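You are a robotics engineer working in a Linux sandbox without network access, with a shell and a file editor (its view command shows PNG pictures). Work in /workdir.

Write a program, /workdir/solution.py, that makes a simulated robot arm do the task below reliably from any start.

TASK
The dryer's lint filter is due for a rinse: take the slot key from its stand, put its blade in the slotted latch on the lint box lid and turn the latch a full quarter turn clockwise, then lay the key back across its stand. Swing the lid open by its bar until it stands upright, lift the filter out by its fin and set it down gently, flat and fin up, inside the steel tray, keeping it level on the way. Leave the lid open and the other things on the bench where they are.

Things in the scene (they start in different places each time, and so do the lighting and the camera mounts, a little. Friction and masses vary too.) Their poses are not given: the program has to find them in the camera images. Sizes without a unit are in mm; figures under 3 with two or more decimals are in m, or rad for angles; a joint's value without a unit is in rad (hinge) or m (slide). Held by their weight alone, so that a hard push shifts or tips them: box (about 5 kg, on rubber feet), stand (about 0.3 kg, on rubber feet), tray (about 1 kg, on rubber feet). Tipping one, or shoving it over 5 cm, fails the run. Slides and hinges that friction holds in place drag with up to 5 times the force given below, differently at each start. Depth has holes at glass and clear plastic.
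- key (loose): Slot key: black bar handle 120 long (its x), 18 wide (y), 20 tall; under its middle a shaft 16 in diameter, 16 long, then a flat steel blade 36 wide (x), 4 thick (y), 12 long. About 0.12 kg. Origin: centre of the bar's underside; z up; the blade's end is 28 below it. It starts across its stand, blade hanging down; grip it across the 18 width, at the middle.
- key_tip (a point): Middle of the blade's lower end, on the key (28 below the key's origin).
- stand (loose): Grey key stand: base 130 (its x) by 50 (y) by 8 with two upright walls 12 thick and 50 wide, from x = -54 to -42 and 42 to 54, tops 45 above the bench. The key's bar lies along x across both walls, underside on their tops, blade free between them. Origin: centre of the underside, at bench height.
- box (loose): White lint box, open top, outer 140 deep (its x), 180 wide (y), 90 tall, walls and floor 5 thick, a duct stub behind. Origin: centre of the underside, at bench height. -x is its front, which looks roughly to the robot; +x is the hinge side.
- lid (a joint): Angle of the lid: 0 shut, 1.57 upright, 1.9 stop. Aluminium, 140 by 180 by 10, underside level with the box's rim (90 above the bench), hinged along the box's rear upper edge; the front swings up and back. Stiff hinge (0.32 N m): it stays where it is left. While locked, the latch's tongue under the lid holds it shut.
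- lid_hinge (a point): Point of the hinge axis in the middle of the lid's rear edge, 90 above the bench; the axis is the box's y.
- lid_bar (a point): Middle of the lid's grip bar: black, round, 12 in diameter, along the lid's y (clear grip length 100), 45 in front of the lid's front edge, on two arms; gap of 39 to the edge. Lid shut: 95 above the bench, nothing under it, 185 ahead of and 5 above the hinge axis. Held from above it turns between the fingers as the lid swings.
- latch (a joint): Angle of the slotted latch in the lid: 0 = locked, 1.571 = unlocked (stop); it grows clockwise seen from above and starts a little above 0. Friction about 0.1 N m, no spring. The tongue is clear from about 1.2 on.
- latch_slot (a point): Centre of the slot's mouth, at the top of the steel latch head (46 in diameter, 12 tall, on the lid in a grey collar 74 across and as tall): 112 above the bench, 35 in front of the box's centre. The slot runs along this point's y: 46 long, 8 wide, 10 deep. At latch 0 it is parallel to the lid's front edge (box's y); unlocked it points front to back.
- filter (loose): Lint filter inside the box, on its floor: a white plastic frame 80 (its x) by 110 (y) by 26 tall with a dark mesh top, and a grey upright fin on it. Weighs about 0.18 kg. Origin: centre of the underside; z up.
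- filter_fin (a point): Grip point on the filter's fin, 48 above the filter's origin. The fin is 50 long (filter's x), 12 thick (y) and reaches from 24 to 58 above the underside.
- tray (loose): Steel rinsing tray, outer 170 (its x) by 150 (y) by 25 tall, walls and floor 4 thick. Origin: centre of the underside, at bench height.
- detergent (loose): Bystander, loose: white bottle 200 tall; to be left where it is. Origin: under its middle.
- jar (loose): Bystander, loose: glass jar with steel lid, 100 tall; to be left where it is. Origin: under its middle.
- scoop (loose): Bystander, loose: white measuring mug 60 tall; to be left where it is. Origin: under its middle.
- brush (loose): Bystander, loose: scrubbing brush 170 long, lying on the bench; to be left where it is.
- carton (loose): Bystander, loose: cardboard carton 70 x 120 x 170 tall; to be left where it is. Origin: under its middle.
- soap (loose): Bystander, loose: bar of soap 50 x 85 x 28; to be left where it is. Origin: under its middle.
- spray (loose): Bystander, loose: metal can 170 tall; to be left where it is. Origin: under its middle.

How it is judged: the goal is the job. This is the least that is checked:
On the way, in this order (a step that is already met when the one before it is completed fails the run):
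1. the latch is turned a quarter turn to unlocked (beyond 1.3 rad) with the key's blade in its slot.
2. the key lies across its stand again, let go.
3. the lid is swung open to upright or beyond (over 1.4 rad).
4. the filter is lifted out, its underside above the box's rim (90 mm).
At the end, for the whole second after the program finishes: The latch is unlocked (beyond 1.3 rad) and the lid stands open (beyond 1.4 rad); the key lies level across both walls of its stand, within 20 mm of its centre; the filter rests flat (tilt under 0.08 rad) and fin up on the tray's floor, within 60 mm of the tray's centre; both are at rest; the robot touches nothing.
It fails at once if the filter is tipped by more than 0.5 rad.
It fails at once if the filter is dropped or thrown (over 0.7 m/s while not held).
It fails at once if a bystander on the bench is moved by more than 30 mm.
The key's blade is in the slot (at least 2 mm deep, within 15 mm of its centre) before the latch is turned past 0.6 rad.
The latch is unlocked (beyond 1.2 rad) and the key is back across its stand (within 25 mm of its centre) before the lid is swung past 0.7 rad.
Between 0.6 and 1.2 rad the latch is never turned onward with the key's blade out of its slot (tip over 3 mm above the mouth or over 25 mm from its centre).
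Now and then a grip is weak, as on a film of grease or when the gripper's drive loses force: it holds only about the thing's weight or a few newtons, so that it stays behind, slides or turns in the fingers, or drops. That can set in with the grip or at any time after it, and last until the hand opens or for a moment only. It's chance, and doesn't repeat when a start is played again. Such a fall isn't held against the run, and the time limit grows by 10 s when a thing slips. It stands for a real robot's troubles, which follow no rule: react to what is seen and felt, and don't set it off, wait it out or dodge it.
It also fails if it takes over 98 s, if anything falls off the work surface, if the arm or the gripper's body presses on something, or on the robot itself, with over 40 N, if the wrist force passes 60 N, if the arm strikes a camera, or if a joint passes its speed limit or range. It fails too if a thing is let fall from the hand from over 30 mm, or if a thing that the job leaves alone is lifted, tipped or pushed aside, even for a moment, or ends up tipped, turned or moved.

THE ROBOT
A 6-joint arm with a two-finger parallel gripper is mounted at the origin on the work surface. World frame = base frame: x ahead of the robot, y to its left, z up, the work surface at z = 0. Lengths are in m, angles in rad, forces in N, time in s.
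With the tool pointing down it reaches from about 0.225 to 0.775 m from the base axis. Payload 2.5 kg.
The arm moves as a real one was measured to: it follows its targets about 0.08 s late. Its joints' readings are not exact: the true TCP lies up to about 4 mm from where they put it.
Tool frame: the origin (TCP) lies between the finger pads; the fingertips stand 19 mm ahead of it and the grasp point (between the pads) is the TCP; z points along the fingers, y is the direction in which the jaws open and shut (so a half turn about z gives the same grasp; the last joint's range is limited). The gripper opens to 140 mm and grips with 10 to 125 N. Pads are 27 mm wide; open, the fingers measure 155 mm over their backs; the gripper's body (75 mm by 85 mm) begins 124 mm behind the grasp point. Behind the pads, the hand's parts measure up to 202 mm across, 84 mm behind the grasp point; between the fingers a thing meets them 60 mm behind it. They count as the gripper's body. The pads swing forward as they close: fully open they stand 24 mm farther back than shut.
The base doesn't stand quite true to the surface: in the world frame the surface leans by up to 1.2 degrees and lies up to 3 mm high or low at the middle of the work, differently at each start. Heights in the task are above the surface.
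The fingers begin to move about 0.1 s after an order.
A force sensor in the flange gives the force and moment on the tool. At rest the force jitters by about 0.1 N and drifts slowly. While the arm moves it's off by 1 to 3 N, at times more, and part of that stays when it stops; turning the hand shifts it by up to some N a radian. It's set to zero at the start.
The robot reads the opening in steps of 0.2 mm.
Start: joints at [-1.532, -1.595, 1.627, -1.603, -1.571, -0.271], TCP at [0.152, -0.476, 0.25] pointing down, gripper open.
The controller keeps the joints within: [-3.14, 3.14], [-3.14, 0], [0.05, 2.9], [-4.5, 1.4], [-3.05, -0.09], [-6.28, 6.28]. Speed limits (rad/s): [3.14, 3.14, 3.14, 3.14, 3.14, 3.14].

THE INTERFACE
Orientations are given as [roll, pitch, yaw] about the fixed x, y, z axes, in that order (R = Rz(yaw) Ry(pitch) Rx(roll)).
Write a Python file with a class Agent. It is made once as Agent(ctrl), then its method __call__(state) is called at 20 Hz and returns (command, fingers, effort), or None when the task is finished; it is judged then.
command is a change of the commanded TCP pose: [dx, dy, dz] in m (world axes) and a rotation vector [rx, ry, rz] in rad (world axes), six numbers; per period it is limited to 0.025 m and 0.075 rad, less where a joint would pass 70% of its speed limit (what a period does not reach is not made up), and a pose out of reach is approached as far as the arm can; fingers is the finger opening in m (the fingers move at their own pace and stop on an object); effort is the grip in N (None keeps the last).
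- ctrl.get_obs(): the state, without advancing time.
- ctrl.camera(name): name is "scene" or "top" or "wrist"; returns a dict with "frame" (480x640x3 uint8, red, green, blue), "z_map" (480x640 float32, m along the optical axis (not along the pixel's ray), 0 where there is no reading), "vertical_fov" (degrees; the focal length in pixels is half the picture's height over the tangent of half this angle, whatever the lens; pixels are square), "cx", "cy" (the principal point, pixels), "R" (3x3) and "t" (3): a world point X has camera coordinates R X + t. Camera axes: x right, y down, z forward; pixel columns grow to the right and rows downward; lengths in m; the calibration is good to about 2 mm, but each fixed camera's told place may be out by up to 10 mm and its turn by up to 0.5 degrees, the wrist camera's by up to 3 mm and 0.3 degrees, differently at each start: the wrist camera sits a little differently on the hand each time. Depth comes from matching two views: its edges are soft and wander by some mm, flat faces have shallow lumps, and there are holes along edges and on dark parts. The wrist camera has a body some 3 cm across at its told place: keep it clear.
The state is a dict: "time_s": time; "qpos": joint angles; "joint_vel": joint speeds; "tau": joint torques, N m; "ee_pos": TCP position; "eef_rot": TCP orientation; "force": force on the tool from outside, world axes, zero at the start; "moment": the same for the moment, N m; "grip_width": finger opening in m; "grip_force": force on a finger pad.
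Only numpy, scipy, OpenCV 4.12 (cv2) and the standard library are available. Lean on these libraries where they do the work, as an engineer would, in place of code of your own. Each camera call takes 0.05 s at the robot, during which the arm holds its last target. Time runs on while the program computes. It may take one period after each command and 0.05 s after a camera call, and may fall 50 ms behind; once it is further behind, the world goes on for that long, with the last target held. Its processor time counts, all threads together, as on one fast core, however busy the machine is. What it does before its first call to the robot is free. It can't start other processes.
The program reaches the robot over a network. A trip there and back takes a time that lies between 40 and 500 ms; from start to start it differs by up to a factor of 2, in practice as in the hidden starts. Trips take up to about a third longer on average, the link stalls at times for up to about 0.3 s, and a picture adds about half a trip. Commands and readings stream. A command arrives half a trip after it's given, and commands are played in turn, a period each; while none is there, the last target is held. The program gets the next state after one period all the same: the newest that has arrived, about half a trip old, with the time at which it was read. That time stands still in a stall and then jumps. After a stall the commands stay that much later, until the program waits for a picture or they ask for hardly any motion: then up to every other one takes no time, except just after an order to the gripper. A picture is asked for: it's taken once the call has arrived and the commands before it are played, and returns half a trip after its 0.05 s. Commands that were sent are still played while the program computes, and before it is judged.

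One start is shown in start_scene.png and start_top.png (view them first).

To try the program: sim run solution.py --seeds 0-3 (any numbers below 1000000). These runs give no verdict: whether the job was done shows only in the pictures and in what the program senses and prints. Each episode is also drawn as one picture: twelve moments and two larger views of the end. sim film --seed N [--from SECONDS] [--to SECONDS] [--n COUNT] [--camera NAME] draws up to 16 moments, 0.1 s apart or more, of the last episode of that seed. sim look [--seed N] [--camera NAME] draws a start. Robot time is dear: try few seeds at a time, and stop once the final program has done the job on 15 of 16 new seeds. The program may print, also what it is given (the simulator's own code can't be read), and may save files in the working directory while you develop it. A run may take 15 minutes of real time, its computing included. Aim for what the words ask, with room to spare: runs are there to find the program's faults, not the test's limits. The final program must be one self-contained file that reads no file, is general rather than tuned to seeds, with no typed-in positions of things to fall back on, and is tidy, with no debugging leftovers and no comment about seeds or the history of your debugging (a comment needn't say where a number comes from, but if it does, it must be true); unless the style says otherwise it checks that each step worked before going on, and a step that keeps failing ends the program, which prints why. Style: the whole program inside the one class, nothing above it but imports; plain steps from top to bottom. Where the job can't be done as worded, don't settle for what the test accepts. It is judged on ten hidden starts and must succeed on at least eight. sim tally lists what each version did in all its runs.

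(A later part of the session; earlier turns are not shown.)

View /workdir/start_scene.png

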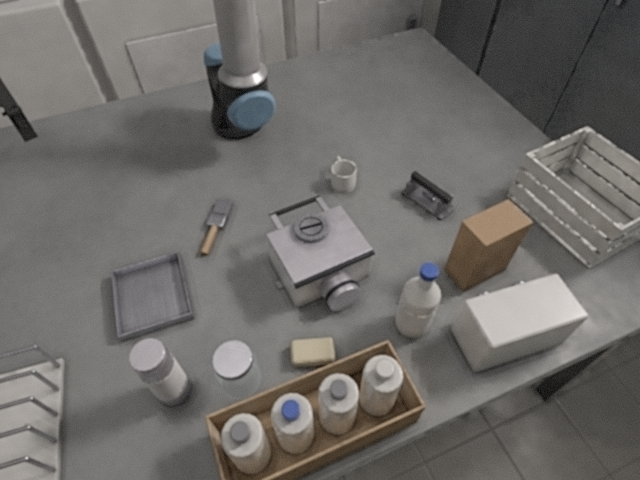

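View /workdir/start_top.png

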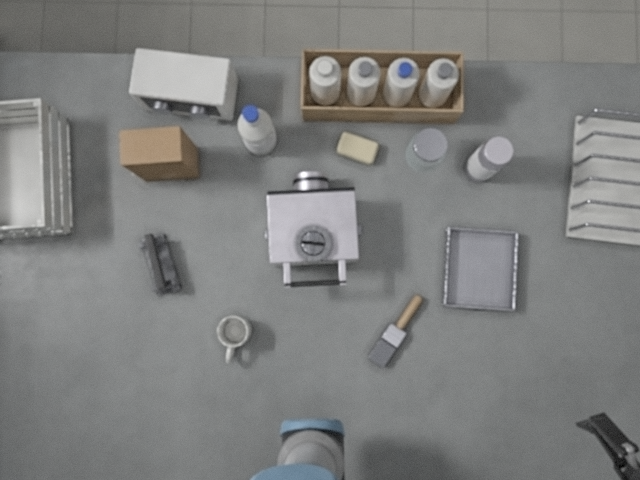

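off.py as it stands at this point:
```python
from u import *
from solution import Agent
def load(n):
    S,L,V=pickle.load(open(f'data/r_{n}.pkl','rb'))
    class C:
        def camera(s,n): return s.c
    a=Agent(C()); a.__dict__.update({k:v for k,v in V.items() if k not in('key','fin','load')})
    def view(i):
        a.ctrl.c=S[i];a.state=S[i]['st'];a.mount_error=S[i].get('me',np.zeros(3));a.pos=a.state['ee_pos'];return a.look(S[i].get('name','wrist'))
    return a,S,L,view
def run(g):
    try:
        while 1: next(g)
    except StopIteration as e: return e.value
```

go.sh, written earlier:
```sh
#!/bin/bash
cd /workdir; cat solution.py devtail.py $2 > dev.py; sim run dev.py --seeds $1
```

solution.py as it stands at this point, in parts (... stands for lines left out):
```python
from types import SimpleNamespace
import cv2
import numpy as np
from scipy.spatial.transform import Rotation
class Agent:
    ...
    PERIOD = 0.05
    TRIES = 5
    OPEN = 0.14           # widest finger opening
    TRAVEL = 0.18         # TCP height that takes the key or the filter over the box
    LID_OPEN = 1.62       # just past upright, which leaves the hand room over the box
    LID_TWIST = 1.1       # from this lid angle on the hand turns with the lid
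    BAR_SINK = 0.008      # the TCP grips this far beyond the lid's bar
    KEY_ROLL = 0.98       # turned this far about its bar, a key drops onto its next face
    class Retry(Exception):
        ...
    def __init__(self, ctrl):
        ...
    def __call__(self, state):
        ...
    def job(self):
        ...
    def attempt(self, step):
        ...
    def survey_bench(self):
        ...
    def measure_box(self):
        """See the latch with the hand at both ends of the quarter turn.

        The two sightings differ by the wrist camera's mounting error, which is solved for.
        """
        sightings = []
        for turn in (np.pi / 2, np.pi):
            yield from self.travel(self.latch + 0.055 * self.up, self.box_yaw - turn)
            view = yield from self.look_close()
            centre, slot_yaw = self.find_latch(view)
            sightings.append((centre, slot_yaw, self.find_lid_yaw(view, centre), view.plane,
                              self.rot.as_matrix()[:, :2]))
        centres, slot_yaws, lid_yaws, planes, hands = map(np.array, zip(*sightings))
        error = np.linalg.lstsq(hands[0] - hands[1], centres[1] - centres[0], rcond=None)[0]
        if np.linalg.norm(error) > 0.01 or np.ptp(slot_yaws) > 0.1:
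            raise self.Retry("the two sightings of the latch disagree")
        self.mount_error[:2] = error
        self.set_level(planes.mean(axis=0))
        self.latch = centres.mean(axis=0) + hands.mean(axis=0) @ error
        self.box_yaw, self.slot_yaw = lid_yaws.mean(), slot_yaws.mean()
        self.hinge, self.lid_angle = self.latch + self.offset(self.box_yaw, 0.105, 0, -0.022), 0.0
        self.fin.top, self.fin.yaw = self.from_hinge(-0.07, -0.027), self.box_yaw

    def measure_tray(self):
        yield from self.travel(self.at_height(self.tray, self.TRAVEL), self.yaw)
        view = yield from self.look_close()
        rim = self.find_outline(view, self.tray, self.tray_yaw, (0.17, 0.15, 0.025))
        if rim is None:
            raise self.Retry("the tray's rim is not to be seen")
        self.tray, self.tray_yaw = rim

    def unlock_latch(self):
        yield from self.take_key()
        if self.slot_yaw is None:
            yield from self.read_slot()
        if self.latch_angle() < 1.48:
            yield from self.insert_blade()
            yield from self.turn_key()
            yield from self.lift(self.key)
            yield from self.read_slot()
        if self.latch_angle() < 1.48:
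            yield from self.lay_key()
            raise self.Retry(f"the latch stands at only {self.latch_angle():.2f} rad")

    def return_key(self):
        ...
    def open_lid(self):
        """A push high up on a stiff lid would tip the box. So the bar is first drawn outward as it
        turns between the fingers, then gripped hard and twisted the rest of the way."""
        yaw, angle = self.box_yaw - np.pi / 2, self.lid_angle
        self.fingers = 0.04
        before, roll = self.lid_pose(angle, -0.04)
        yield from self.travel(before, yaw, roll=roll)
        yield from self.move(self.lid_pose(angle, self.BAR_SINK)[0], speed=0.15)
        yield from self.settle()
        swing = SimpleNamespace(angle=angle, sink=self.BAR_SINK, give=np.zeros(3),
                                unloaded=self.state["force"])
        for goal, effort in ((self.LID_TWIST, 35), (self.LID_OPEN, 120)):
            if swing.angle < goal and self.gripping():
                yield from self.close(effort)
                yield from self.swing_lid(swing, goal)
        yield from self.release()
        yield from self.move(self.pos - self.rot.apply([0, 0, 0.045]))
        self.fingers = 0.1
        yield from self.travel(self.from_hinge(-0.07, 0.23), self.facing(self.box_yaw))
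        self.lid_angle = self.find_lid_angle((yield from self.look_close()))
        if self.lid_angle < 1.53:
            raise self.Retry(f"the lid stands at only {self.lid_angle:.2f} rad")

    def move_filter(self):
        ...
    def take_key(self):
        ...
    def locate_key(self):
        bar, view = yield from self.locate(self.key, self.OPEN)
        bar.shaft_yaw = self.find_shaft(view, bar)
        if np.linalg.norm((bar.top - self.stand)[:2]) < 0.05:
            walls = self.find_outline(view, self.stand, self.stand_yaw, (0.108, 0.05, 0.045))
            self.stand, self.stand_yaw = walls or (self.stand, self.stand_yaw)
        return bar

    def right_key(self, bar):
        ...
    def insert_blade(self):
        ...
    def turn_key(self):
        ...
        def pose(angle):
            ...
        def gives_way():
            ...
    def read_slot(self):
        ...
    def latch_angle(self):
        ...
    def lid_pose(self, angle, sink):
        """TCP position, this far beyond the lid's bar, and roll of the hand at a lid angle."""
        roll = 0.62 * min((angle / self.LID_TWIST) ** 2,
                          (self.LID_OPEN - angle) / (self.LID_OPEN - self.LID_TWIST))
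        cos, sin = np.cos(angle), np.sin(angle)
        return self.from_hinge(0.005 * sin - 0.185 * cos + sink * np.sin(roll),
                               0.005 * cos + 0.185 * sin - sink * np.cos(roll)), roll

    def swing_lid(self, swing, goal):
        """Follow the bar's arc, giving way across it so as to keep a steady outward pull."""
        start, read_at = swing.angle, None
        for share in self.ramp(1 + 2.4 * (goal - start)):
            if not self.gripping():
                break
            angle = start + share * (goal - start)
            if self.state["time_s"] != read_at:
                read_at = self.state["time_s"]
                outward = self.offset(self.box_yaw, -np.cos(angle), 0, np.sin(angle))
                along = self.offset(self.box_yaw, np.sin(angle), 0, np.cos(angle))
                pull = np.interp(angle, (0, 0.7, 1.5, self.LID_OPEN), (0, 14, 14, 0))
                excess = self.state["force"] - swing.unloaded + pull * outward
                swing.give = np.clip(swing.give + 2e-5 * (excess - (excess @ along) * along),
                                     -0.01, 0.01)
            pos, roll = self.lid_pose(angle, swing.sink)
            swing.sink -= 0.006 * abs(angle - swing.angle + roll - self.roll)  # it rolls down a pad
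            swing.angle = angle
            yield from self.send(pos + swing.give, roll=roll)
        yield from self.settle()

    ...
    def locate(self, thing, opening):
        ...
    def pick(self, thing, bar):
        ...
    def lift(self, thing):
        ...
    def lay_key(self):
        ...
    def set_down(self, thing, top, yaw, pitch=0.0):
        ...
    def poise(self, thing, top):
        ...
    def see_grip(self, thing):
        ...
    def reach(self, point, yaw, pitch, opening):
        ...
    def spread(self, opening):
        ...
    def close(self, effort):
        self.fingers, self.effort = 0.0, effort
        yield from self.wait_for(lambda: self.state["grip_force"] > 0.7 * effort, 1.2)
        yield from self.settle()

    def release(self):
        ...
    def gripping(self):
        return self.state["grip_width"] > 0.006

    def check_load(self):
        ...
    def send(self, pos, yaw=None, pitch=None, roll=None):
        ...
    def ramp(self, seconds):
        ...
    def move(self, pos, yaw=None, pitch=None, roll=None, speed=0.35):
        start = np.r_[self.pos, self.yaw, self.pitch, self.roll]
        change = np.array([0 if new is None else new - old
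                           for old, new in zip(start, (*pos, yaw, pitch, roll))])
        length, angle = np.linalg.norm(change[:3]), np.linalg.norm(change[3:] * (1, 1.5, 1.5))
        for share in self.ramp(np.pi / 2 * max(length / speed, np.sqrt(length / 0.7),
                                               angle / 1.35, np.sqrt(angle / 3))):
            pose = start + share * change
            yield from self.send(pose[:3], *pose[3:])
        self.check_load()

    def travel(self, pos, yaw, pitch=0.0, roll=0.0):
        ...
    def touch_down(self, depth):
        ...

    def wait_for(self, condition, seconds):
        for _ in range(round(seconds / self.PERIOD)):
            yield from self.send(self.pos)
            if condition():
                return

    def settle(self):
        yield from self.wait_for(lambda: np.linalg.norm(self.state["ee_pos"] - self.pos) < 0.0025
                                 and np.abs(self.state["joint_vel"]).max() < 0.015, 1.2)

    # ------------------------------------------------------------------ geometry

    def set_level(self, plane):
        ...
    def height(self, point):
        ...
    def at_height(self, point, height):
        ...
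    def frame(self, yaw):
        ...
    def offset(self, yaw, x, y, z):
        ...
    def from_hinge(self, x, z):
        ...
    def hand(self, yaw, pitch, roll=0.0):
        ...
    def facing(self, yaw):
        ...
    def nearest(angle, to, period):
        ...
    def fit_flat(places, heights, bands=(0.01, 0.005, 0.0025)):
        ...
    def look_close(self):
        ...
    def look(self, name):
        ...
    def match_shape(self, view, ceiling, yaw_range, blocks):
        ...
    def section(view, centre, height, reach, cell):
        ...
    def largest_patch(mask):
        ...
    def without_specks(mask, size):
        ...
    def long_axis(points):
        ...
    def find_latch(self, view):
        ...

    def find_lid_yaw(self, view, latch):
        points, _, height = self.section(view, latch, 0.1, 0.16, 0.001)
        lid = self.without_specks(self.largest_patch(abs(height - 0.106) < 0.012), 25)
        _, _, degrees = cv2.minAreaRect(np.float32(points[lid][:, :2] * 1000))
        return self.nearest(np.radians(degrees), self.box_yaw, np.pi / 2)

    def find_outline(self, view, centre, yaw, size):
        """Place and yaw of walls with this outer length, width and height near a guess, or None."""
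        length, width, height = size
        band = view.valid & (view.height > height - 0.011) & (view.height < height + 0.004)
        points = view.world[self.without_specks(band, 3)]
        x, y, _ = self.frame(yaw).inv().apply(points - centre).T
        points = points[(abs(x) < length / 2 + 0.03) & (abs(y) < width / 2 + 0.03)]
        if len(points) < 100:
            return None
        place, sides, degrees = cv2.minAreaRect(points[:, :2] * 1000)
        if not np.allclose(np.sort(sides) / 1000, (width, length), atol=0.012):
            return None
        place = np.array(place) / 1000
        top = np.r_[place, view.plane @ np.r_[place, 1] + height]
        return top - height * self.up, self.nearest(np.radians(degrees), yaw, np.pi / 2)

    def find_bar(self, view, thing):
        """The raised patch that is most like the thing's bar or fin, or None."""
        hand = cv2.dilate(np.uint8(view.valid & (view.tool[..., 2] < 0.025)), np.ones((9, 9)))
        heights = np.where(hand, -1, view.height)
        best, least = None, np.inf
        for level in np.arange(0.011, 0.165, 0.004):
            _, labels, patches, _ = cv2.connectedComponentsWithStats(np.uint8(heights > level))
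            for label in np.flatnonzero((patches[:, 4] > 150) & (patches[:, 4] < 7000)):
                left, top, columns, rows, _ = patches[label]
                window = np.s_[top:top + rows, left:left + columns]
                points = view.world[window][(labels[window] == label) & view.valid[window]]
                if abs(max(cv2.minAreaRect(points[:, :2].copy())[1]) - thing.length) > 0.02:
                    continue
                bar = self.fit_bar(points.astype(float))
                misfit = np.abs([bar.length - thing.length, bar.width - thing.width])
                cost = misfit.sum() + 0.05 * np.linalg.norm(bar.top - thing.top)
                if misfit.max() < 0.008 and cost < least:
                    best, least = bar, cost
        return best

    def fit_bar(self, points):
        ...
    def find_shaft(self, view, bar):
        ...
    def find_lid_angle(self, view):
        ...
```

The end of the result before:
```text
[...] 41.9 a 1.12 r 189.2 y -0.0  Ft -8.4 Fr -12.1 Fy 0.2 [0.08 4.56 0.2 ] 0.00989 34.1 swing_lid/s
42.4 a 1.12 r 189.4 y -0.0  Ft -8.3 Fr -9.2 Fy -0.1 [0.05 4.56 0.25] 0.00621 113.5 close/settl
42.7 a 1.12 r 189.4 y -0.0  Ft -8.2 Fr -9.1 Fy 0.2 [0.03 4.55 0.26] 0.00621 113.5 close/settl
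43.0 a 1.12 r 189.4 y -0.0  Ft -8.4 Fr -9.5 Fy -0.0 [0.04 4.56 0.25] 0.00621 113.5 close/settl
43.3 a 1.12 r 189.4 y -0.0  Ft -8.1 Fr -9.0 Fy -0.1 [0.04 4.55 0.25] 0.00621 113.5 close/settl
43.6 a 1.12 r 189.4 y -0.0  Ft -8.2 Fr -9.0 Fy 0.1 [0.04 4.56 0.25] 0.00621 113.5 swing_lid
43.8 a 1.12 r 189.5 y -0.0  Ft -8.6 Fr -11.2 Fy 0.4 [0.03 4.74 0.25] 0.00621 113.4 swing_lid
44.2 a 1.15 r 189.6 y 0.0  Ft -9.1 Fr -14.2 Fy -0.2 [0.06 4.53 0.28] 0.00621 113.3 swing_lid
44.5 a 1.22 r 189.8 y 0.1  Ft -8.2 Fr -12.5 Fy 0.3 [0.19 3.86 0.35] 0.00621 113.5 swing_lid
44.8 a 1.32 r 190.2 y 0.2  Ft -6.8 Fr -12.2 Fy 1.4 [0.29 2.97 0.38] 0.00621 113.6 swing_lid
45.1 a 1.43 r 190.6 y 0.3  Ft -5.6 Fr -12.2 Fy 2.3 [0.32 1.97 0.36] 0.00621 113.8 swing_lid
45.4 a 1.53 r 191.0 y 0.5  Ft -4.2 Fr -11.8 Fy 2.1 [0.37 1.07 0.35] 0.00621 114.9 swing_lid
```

```bash
cd /workdir; cat > ed.py <<'E'
s=open('solution.py').read()
def cut(a,b,new):
    global s
    i=s.index(a);j=s.index(b,i);s=s[:i]+new+s[j:]
def rep(a,b):
    global s
    assert s.count(a)==1,a
    s=s.replace(a,b)
def save(): open('solution.py','w').write(s)
E
python3 - <<'E'
from ed import *
cut("        roll = 0.62 * min(","        cos, sin =","        roll = np.interp(angle, (0, 0.45, self.LID_TWIST, self.LID_TWIST + 0.1, self.LID_OPEN),\n                         (0, 0.12, 0.62, 0.46, -0.03))\n")
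rep('self.state["grip_width"] > 0.006','self.state["grip_width"] > 0.003')
rep("self.pos) < 0.0025\n","self.pos) < 0.001\n")
rep("roll=roll)\n        yield from self.settle()\n","roll=roll)\n        yield from self.pause(0.15)\n")
rep("0.7 * effort, 1.2)\n        yield from self.settle()","0.7 * effort, 1.2)\n        yield from self.pause(0.1)")
rep("    def settle(self):","    def pause(self, seconds):\n        yield from self.wait_for(lambda: False, seconds)\n\n    def settle(self):")
save()
E
./go.sh 4-9 f_pic.py | grep -v "find_[so]\|lid_yaw\|drawn"
```

```text
seed 4: ran (59.96 s, 0.65 s of it while the program computed)
  peaks (forces smoothed over 0.04 s; joint_speed as a share of its limit): {'wrist_N': 21.54, 'joint_speed': 0.42}
  printed:
    4.6 find_latch [0.567  0.0059 0.1099] -1.9897
    6.9 find_latch [0.5669 0.0055 0.1099] -1.9873
    12.9 find_bar top=[ 0.5308 -0.3239  0.0651] yaw=-0.3419 slope=-0.0023 width=0.0175 length=0.1188
    15.6 see_grip top=[-0.0003  0.     -0.0123] pitch=0.0024
    18.3 see_grip top=[-0.0002  0.     -0.0123] pitch=0.0041
    21.2 see_grip top=[-0.0004  0.     -0.0123] pitch=0.0042
    25.6 see_grip top=[-0.0003  0.     -0.0123] pitch=0.0038
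    26.8 find_latch [0.5667 0.0054 0.1103] -3.3380
    29.7 see_grip top=[-0.0003  0.     -0.0124] pitch=0.0040
    33.1 find_bar top=[ 0.5289 -0.3287  0.0652] yaw=-0.3893 slope=-0.0038 width=0.0175 length=0.1197
    RIM 1.1 0.8 give [-0.0653 -1.1297  0.4347]
    RIM 1.62 0.5 give [-0.1916 -1.2421 -0.4731]
    47.3 find_lid_angle 1.6064
    48.8 find_bar top=[ 0.607  -0.0102  0.0608] yaw=-0.1612 slope=0.0031 width=0.0121 length=0.0511
    51.2 see_grip top=[ 0.      0.     -0.0072] pitch=0.0016
    55.1 see_grip top=[ 0.0001  0.     -0.0074] pitch=0.0035
    58.3 find_bar top=[0.5114 0.3174 0.0599] yaw=0.0031 slope=0.0085 width=0.0119 length=0.0510
    Done.
    file 3358 mount [0.0002 0.0002 0.    ]
seed 5: ran (60.53 s, 0.62 s of it while the program computed)
  peaks (forces smoothed over 0.04 s; joint_speed as a share of its limit): {'wrist_N': 21.71, 'joint_speed': 0.42}
  printed:
    4.4 find_latch [ 0.5648 -0.0168  0.1084] -1.7284
    6.7 find_latch [ 0.563  -0.0143  0.1085] -1.7320
    13.1 find_bar top=[ 0.4949 -0.3464  0.0559] yaw=0.2472 slope=-0.0021 width=0.0177 length=0.1195
    15.9 see_grip top=[-0.0007  0.     -0.0119] pitch=0.0022
    18.5 see_grip top=[-0.0007  0.     -0.012 ] pitch=0.0035
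    21.4 see_grip top=[-0.0007  0.     -0.0119] pitch=0.0022
    25.8 see_grip top=[-0.0011  0.     -0.012 ] pitch=0.0037
    27.1 find_latch [ 0.5652 -0.0147  0.1089] -3.1179
    29.9 see_grip top=[-0.001  0.    -0.012] pitch=0.0032
    33.5 find_bar top=[ 0.4949 -0.3488  0.0559] yaw=0.2109 slope=-0.0027 width=0.0175 length=0.1185
    RIM 1.1 0.2 give [-0.5544 -1.0339  0.8957]
    RIM 1.62 1.0 give [-0.6808 -0.9194  0.3111]
    47.3 find_lid_angle 1.6001
    48.8 find_bar top=[ 0.5986 -0.0159  0.0594] yaw=-0.0063 slope=0.0013 width=0.0121 length=0.0505
    51.4 see_grip top=[ 0.0002  0.     -0.0069] pitch=0.0040
    55.6 see_grip top=[ 0.0001  0.     -0.007 ] pitch=0.0046
    58.9 find_bar top=[0.4817 0.339  0.0645] yaw=-0.2978 slope=0.0071 width=0.0119 length=0.0510
    Done.
    file 166 mount [-0.0022 -0.0004  0.    ]
seed 6: ran (66.31 s, 0.83 s of it while the program computed)
  peaks (forces smoothed over 0.04 s; joint_speed as a share of its limit): {'wrist_N': 19.12, 'joint_speed': 0.59}
  printed:
    4.4 find_latch [ 0.5455 -0.0155  0.1144] -1.6553
    6.7 find_latch [ 0.5469 -0.0154  0.1144] -1.6556
    12.9 find_bar top=[0.5436 0.337  0.0685] yaw=-0.2435 slope=-0.0100 width=0.0181 length=0.1204
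    15.6 see_grip top=[ 0.0009  0.     -0.0011] pitch=-0.0037
    18.0 s, unlock_latch: the key slips in the fingers
    19.3 find_bar top=[0.5431 0.3366 0.0691] yaw=-0.2411 slope=0.0044 width=0.0167 length=0.1200
    22.2 see_grip top=[ 0.0006  0.     -0.012 ] pitch=-0.0037
    25.3 see_grip top=[ 0.0004  0.     -0.0122] pitch=-0.0057
    28.1 see_grip top=[ 0.0006  0.     -0.0121] pitch=-0.0040
    32.7 see_grip top=[ 0.0006  0.     -0.0121] pitch=-0.0033
    34.0 find_latch [ 0.5465 -0.0167  0.1149] -3.2005
    36.3 see_grip top=[ 0.0004  0.     -0.0122] pitch=-0.0037
    39.7 find_bar top=[0.5415 0.3331 0.0691] yaw=-0.1982 slope=0.0047 width=0.0168 length=0.1199
    RIM 1.1 -0.1 give [-0.7938 -0.6867  0.9992]
    RIM 1.62 0.6 give [-0.8408 -0.4093 -0.1162]
    53.8 find_lid_angle 1.5995
    55.2 find_bar top=[ 0.5797 -0.0097  0.0651] yaw=-0.0213 slope=0.0018 width=0.0119 length=0.0509
    57.7 see_grip top=[ 0.0004  0.     -0.0072] pitch=0.0039
    61.6 see_grip top=[ 0.0004  0.     -0.0074] pitch=0.0051
    64.7 find_bar top=[ 0.5137 -0.3551  0.0643] yaw=0.2557 slope=0.0002 width=0.0117 length=0.0508
    Done.
    file 25565 mount [ 0.0006 -0.0008  0.    ]
seed 7: ran (59.23 s, 0.62 s of it while the program computed)
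  peaks (forces smoothed over 0.04 s; joint_speed as a share of its limit): {'wrist_N': 18.68, 'joint_speed': 0.42}
  printed:
    4.5 find_latch [0.5491 0.0405 0.113 ] -1.7302
    6.7 find_latch [0.5488 0.039  0.113 ] -1.7284
    13.1 find_bar top=[ 0.5191 -0.3335  0.0602] yaw=0.4380 slope=0.0001 width=0.0170 length=0.1194
    15.6 see_grip top=[-0.0004  0.     -0.0118] pitch=0.0007
    18.3 see_grip top=[-0.0006  0.     -0.0119] pitch=0.0020
    21.1 see_grip top=[-0.0004  0.     -0.012 ] pitch=-0.0003
    25.6 see_grip top=[-0.0004  0.     -0.0119] pitch=0.0010
    26.8 find_latch [0.5483 0.0397 0.1135] -3.2659
    29.8 see_grip top=[-0.0004  0.     -0.0119] pitch=0.0021
    33.2 find_bar top=[ 0.5216 -0.3328  0.0601] yaw=0.3830 slope=-0.0006 width=0.0174 length=0.1186
    RIM 1.1 0.1 give [-0.8664 -0.7985  1.0015]
    RIM 1.62 0.8 give [-0.863  -0.8941 -0.2523]
    46.8 find_lid_angle 1.6002
    48.2 find_bar top=[0.59   0.0382 0.0643] yaw=-0.1814 slope=0.0052 width=0.0122 length=0.0513
    50.6 see_grip top=[ 0.0007  0.     -0.0072] pitch=0.0008
    54.4 see_grip top=[ 0.0003  0.     -0.0072] pitch=-0.0011
    57.6 find_bar top=[0.4866 0.3469 0.0675] yaw=-0.1474 slope=0.0034 width=0.0120 length=0.0501
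    Done.
    file 6823 mount [0.0007 0.0008 0.    ]
seed 8: ran (12.78 s, 0.51 s of it while the program computed)
  peaks (forces smoothed over 0.04 s; joint_speed as a share of its limit): {'wrist_N': 4.29, 'joint_speed': 0.42}
  printed:
    4.7 find_latch [0.5359 0.0438 0.1101] -1.4853
    7.0 find_latch [0.5366 0.0416 0.1101] -1.4858
    9.4 s, measure_tray: the tray's rim is not to be seen
    9.8 s, measure_tray: the tray's rim is not to be seen
    10.2 s, measure_tray: the tray's rim is not to be seen
    10.6 s, measure_tray: the tray's rim is not to be seen
    11.0 s, measure_tray: the tray's rim is not to be seen
    Stopped: measure_tray: the tray's rim is not to be seen (5 tries)
    file 36645 mount [0.0014 0.001  0.    ]
seed 9: ran (11.37 s, 0.53 s of it while the program computed)
  peaks (forces smoothed over 0.04 s; joint_speed as a share of its limit): {'wrist_N': 1.33, 'joint_speed': 0.42}
  printed:
    4.2 find_latch [ 0.5619 -0.0273  0.111 ] -1.6448
    6.5 find_latch [ 0.5625 -0.0256  0.1111] -1.6470
    8.5 s, measure_tray: the tray's rim is not to be seen
    8.8 s, measure_tray: the tray's rim is not to be seen
    9.2 s, measure_tray: the tray's rim is not to be seen
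    9.5 s, measure_tray: the tray's rim is not to be seen
    9.9 s, measure_tray: the tray's rim is not to be seen
    Stopped: measure_tray: the tray's rim is not to be seen (5 tries)
    file 12678 mount [-0.0004 -0.0012  0.    ]
6 run
```

```bash
cd /workdir; python3 -c "
from off import *
R=[]
for n in (36645,12678):
    a,S,L,view=load(n);v=view(3);print(a.tray,a.tray_yaw)
    R.append(np.hstack([S[0]['frame'][...,::-1],S[3]['frame'][...,::-1],hm(S[3],-.005,.04,v.plane)]))
cv2.imwrite('m.png',np.vstack(R))"
```

View /workdir/m.png

```text
[ 0.468  -0.336   0.0046] -0.13079632679489528
[ 0.472  -0.332   0.0069] -0.2907963267948954
```

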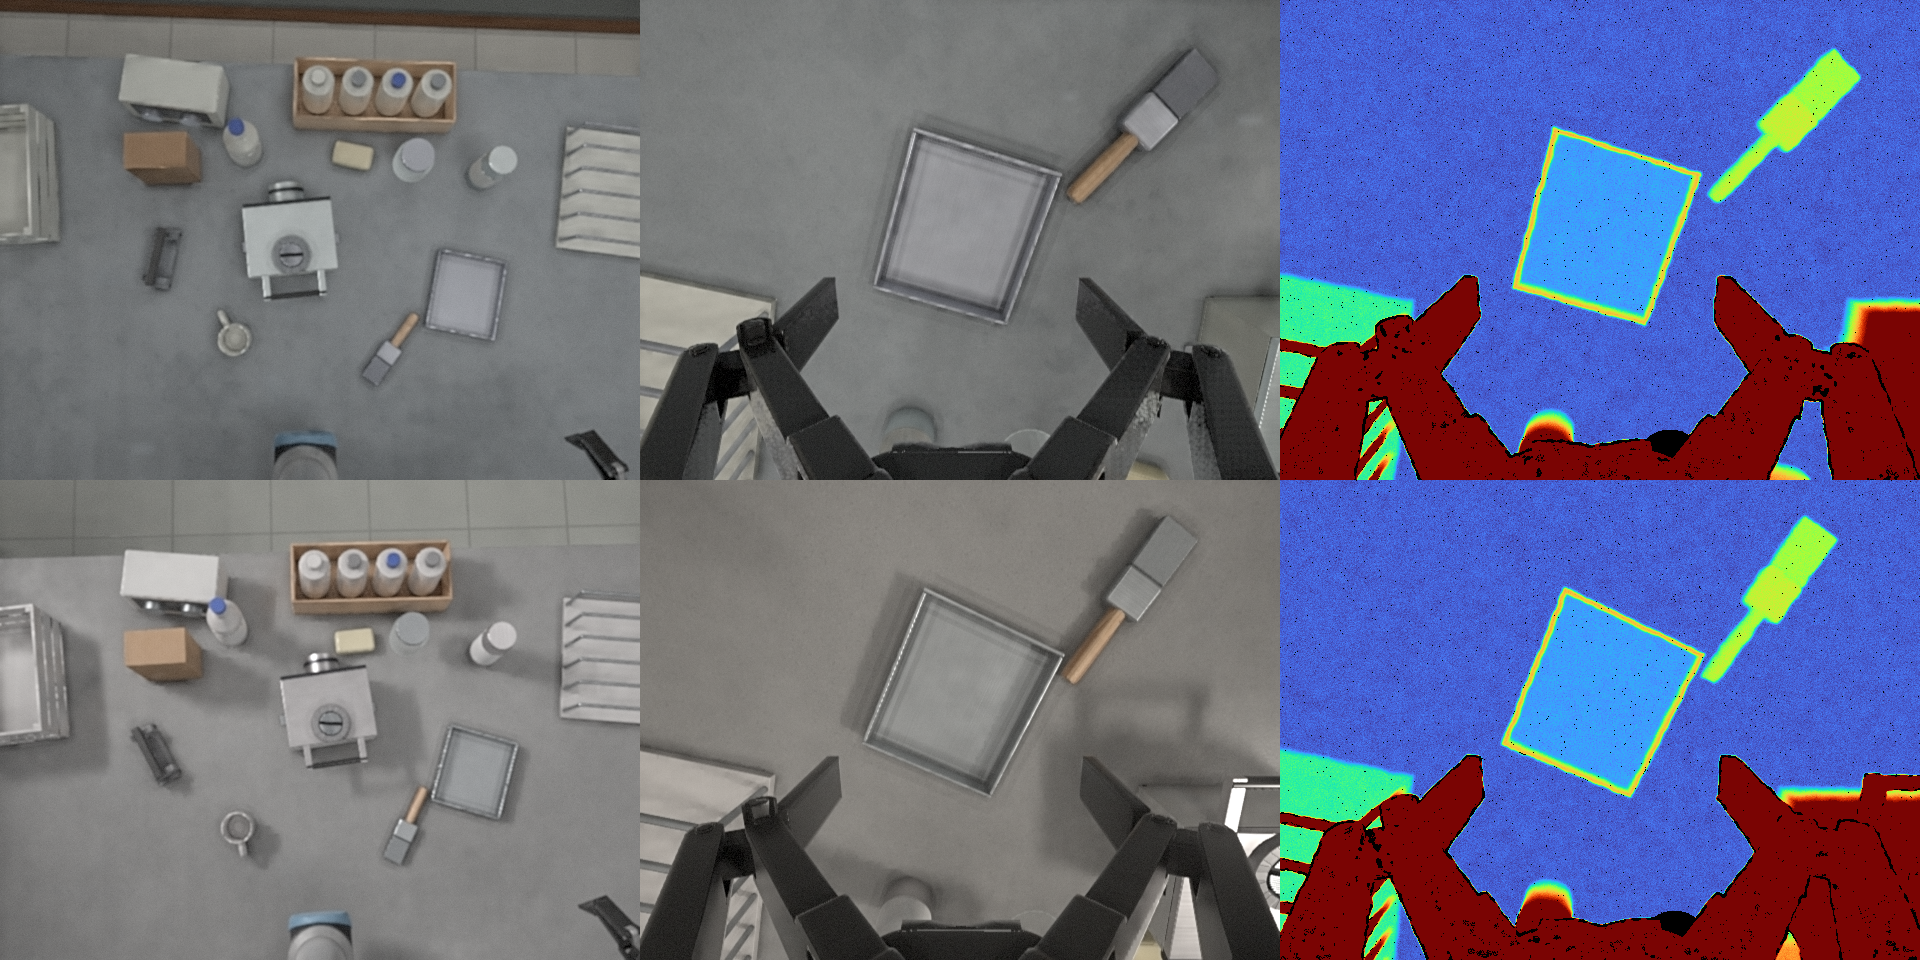

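```bash
cd /workdir; python3 - <<'E'
from ed import *
cut("        view = yield from self.look_close()\n        rim =","    def unlock_latch","        self.tray, self.tray_yaw = self.find_tray((yield from self.look_close()))\n\n")
rep("""            walls = self.find_outline(view, self.stand, self.stand_yaw, (0.108, 0.05, 0.045))
            self.stand, self.stand_yaw = walls or""","            self.stand, self.stand_yaw = self.find_stand(view) or")
cut("    def find_outline","    def find_bar",'''    def find_tray(self, view):
        """The tray's place and yaw, from the floor that its rim encloses."""
        points, _, height = self.section(view, self.tray, 0.014, 0.15, 0.001)
        low = self.without_specks(abs(height) < 0.012, 15)
        _, labels = cv2.connectedComponents(np.uint8(low))
        floor = labels == labels[len(labels) // 2, len(labels) // 2]
        tray = self.fit_rectangle(view, points[floor], (0.142, 0.162), self.tray_yaw)
        if tray is None:
            raise self.Retry("the tray's rim is not to be seen")
        return tray

    def find_stand(self, view):
        """The stand's place and yaw, from the tops of its two walls; None if they are hidden."""
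        tops = self.without_specks(abs(view.height - 0.044) < 0.005, 3) & view.valid
        x, y, _ = self.frame(self.stand_yaw).inv().apply(view.world[tops] - self.stand).T
        walls = view.world[tops][(abs(x) < 0.085) & (abs(y) < 0.055)]
        return self.fit_rectangle(view, walls, (0.05, 0.108), self.stand_yaw)

    def fit_rectangle(self, view, points, size, yaw):
        """Place on the bench and yaw of the points' outline; None unless it has this size."""
        if len(points) < 100:
            return None
        place, sides, degrees = cv2.minAreaRect(np.float32(points[:, :2] * 1000))
        if not np.allclose(np.sort(sides) / 1000, size, atol=0.012):
            return None
        place = np.array(place) / 1000
        return (np.r_[place, view.plane @ np.r_[place, 1]],
                self.nearest(np.radians(degrees), yaw, np.pi / 2))

''')
cut("        for share in self.ramp(np.pi / 2 * max(","            pose = start",'''        wrist = abs(change[3] - np.arctan2(pos[1], pos[0]) + np.arctan2(start[1], start[0]))
        for share in self.ramp(np.pi / 2 * max(length / speed, np.sqrt(length / 0.7),
                                               angle / 1.35, np.sqrt(angle / 3), wrist / 1.7)):
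''')
save()
E
python3 -c "
from off import *
for f in glob.glob('data/r_*'):
    a,S,L,view=load(f[7:-4]);print(a.tray,a.tray_yaw,a.find_tray(view(3)))
    if 'key' in S[4]['tag']: print('   ',a.stand,a.stand_yaw,a.find_stand(view(4)))"
cat > f_drop.py <<'E'
PLAN={36645:('unlock_latch/insert_blade/travel',1.5,'drop'),12678:('move_filter/set_down/travel',.9,'drop'),6823:('open_lid/swing_lid',2.0,'drop'),166:('unlock_latch/turn_key',.8,'weak')}
def fault(s,r):
    tag,delay,kind=PLAN[int(abs(s._shots[0]['t'][0])*1e6)];t=s.state['time_s']
    if not hasattr(s,'_t0') and '/'.join(s._tag).startswith(tag): s._t0=t+delay;s._on=True
    if hasattr(s,'_t0') and t>s._t0 and s._on:
        if r[1]>0: s._on=False
        elif kind=='drop' and t<s._t0+.4: return r[0],.024,r[2]
        elif kind=='weak': return r[0],r[1],10
    return r
E
./go.sh 8,9,7,5 f_drop.py | grep -v "find_st\|lid_yaw"
```

```text
[ 0.468  -0.336   0.0046] -0.13079632679489528 (array([ 0.465 , -0.3315, -0.0006]), np.float64(-0.1753941914959647))
[0.5092 0.3392 0.0016] -0.24299187786490073 (array([0.5071, 0.3396, 0.0016]), np.float64(-0.2489626850288582))
    [ 0.4799 -0.3217 -0.0077] -0.5347557560900498 (array([ 0.4795, -0.3216, -0.0076]), np.float64(-0.5394632262119008))
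[ 0.5128 -0.3545  0.002 ] 0.24393297241510759 (array([ 0.5113, -0.3542,  0.002 ]), np.float64(0.244978679261884))
    [0.54   0.333  0.0041] -0.2091067482611142 (array([0.5396, 0.3342, 0.0041]), np.float64(-0.20318068220346985))
[ 0.5099  0.3173 -0.0024] -0.009325990663294093 (array([ 0.5082,  0.3186, -0.0024]), np.float64(-0.019228422544535384))
    [ 0.5282 -0.3301 -0.0002] -0.39557902410153556 (array([ 0.5281, -0.3279, -0.0002]), np.float64(-0.3840324897213341))
[ 0.4695  0.3219 -0.0044] 0.011240079440139605 (array([ 0.4663,  0.3216, -0.0044]), np.float64(0.00952352231477216))
    [ 0.5176 -0.3544 -0.0069] -0.3987011810054901 (array([ 0.515 , -0.3538, -0.0069]), np.float64(-0.40573885050213354))
[0.4807 0.3405 0.0028] -0.28305061434965495 (array([0.4788, 0.3407, 0.0028]), np.float64(-0.28605146426595596))
    [ 0.4958 -0.3465 -0.0091] 0.2196166971212734 (array([ 0.4952, -0.348 , -0.0092]), np.float64(0.2144605342900141))
[0.4864 0.348  0.0057] -0.15347171519270475 (array([0.4837, 0.3484, 0.0057]), np.float64(-0.15741692203154845))
    [ 0.5233 -0.3313 -0.005 ] 0.3840174761506885 (array([ 0.5213, -0.3322, -0.005 ]), np.float64(0.3830771472592951))
[ 0.472  -0.332   0.0069] -0.2907963267948954 (array([ 0.4588, -0.3344,  0.0028]), np.float64(-0.3009202921060319))
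[ 0.4865  0.3208 -0.0015] 0.0259382361050442 (array([ 0.4846,  0.3212, -0.0015]), np.float64(0.021273384883012558))
    [ 0.5025 -0.359  -0.001 ] -0.1148108719641332 (array([ 0.502 , -0.3593, -0.0009]), np.float64(-0.0964726110139571))
[0.5268 0.3498 0.0058] -0.34909075095505804 (array([0.5244, 0.3502, 0.0058]), np.float64(-0.35255312668827044))
    [ 0.5024 -0.3039 -0.0017] 0.270536187360777 (array([ 0.5011, -0.305 , -0.0017]), np.float64(0.2739925376920227))
seed 8: ran (40.55 s, 0.91 s of it while the program computed)
  peaks (forces smoothed over 0.04 s; joint_speed as a share of its limit): {'wrist_N': 4.55, 'joint_speed': 0.67}
  printed:
    4.6 find_latch [0.5359 0.0438 0.1101] -1.4852
    7.0 find_latch [0.5366 0.0417 0.1101] -1.4885
    9.3 find_tray [ 0.4651 -0.3317 -0.0006] -0.1767
    13.5 find_bar top=[0.5269 0.3239 0.0627] yaw=-0.1802 slope=-0.0064 width=0.0180 length=0.1195
    13.5 find_shaft None
    16.5 see_grip top=[ 0.0001  0.     -0.0125] pitch=-0.0058
    19.5 s, unlock_latch: the key slipped out of the fingers
    21.7 find_bar top=[0.6987 0.3005 0.1268] yaw=-1.4508 slope=0.1436 width=0.0193 length=0.1144
    26.0 find_bar None
    28.3 find_bar top=[ 0.8597 -0.1204  0.0931] yaw=1.5650 slope=-0.0115 width=0.0115 length=0.1209
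    34.2 find_bar None
    38.9 find_bar top=[0.7003 0.3044 0.1595] yaw=1.4297 slope=0.1066 width=0.0177 length=0.1197
    Stopped: the key is not to be seen in a pose that can be gripped
    file 36645 mount [0.0013 0.0009 0.    ]
seed 9: ran (65.53 s, 0.58 s of it while the program computed)
  peaks (forces smoothed over 0.04 s; joint_speed as a share of its limit): {'wrist_N': 19.84, 'joint_speed': 0.54}
  printed:
    4.3 find_latch [ 0.5619 -0.0272  0.111 ] -1.6449
    6.5 find_latch [ 0.5625 -0.0256  0.1111] -1.6454
    8.6 find_tray [ 0.4582 -0.3344  0.0028] -0.3013
    12.6 find_bar top=[0.5175 0.3579 0.0614] yaw=0.4857 slope=-0.0114 width=0.0177 length=0.1196
    12.6 find_shaft None
    15.2 see_grip top=[-0.0002  0.     -0.0124] pitch=-0.0054
    18.0 see_grip top=[-0.0003  0.     -0.0123] pitch=-0.0020
    20.7 see_grip top=[-0.0004  0.     -0.0123] pitch=-0.0020
    25.2 see_grip top=[-0.0001  0.     -0.0123] pitch=-0.0020
    26.5 find_latch [ 0.5627 -0.0266  0.1113] -3.0270
    29.0 see_grip top=[-0.0005  0.     -0.0124] pitch=-0.0038
    32.5 find_bar top=[0.5187 0.3526 0.0616] yaw=0.4983 slope=-0.0043 width=0.0169 length=0.1182
    32.5 find_shaft None
    45.9 find_lid_angle 1.5948
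    47.3 find_bar top=[ 0.603  -0.0269  0.0613] yaw=0.1092 slope=-0.0024 width=0.0120 length=0.0510
    49.7 see_grip top=[ 0.0002  0.     -0.0071] pitch=-0.0002
    53.3 s, move_filter: the filter slipped out of the fingers
    55.0 find_bar top=[ 0.4661 -0.3304  0.0746] yaw=0.0986 slope=0.0493 width=0.0123 length=0.0507
    56.6 find_bar top=[ 0.4676 -0.3305  0.0748] yaw=0.1030 slope=0.0415 width=0.0118 length=0.0495
    59.3 see_grip top=[ 0.0003  0.     -0.0061] pitch=-0.0539
    60.7 see_grip top=[-0.0001  0.     -0.0061] pitch=-0.0532
    64.0 find_bar top=[ 0.4571 -0.3358  0.0646] yaw=-0.3004 slope=-0.0017 width=0.0125 length=0.0508
    Done.
    file 12678 mount [-0.0003 -0.0011  0.    ]
seed 7: ran (59.18 s, 0.71 s of it while the program computed)
  peaks (forces smoothed over 0.04 s; joint_speed as a share of its limit): {'wrist_N': 18.3, 'joint_speed': 0.42}
  printed:
    4.5 find_latch [0.5491 0.0405 0.113 ] -1.7302
    6.7 find_latch [0.5488 0.039  0.113 ] -1.7284
    8.8 find_tray [0.4838 0.348  0.0057] -0.1574
    13.1 find_bar top=[ 0.5191 -0.3335  0.0602] yaw=0.4380 slope=0.0001 width=0.0170 length=0.1194
    13.1 find_shaft None
    15.7 see_grip top=[-0.0005  0.     -0.0119] pitch=0.0019
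    18.4 see_grip top=[-0.0007  0.     -0.0119] pitch=0.0013
    21.2 see_grip top=[-0.0006  0.     -0.0119] pitch=0.0007
    25.6 see_grip top=[ 0.     0.    -0.012] pitch=0.0016
    26.8 find_latch [0.5483 0.0397 0.1135] -3.2666
    29.9 see_grip top=[-0.0006  0.     -0.0119] pitch=0.0004
    33.2 find_bar top=[ 0.5201 -0.3334  0.0601] yaw=0.3840 slope=-0.0006 width=0.0174 length=0.1188
    33.2 find_shaft None
    46.8 find_lid_angle 1.5907
    48.1 find_bar top=[0.5904 0.0386 0.0644] yaw=-0.1817 slope=0.0049 width=0.0121 length=0.0507
    50.6 see_grip top=[ 0.0009  0.     -0.0071] pitch=-0.0059
    54.4 see_grip top=[ 0.0006  0.     -0.0071] pitch=-0.0023
    57.6 find_bar top=[0.4838 0.3468 0.0675] yaw=-0.1496 slope=0.0084 width=0.0120 length=0.0508
    Done.
    file 6823 mount [0.0007 0.0008 0.    ]
seed 5: ran (59.99 s, 0.6 s of it while the program computed)
  peaks (forces smoothed over 0.04 s; joint_speed as a share of its limit): {'wrist_N': 21.86, 'joint_speed': 0.42}
  printed:
    4.4 find_latch [ 0.5649 -0.0169  0.1084] -1.7286
    6.8 find_latch [ 0.563  -0.0143  0.1085] -1.7307
    9.1 find_tray [0.4789 0.3406 0.0027] -0.2794
    13.1 find_bar top=[ 0.4949 -0.3465  0.0559] yaw=0.2458 slope=-0.0020 width=0.0176 length=0.1191
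    13.1 find_shaft None
    16.0 see_grip top=[-0.0009  0.     -0.012 ] pitch=0.0019
    18.6 see_grip top=[-0.0007  0.     -0.012 ] pitch=0.0035
    21.4 see_grip top=[-0.0008  0.     -0.0119] pitch=0.0025
    25.8 see_grip top=[-0.0008  0.     -0.012 ] pitch=0.0041
    27.1 find_latch [ 0.5651 -0.0147  0.1089] -3.1191
    29.9 see_grip top=[-0.0013  0.     -0.0121] pitch=0.0037
    33.5 find_bar top=[ 0.4946 -0.3491  0.0558] yaw=0.2219 slope=-0.0055 width=0.0176 length=0.1189
    33.5 find_shaft None
    47.0 find_lid_angle 1.6003
    48.5 find_bar top=[ 0.5989 -0.0155  0.0593] yaw=0.0018 slope=0.0005 width=0.0118 length=0.0506
    51.0 see_grip top=[ 0.0005  0.     -0.007 ] pitch=0.0052
    55.1 see_grip top=[ 0.0001  0.     -0.0071] pitch=0.0025
    58.4 find_bar top=[0.4794 0.3394 0.0645] yaw=-0.2927 slope=0.0061 width=0.0119 length=0.0506
    Done.
    file 166 mount [-0.0022 -0.0005  0.    ]
seed 5 drawn, picture: /workdir/pics/film_24_5.png
seed 7 drawn, picture: /workdir/pics/film_24_7.png
seed 8 drawn, picture: /workdir/pics/film_24_8.png
seed 9 drawn, picture: /workdir/pics/film_24_9.png
4 run
```

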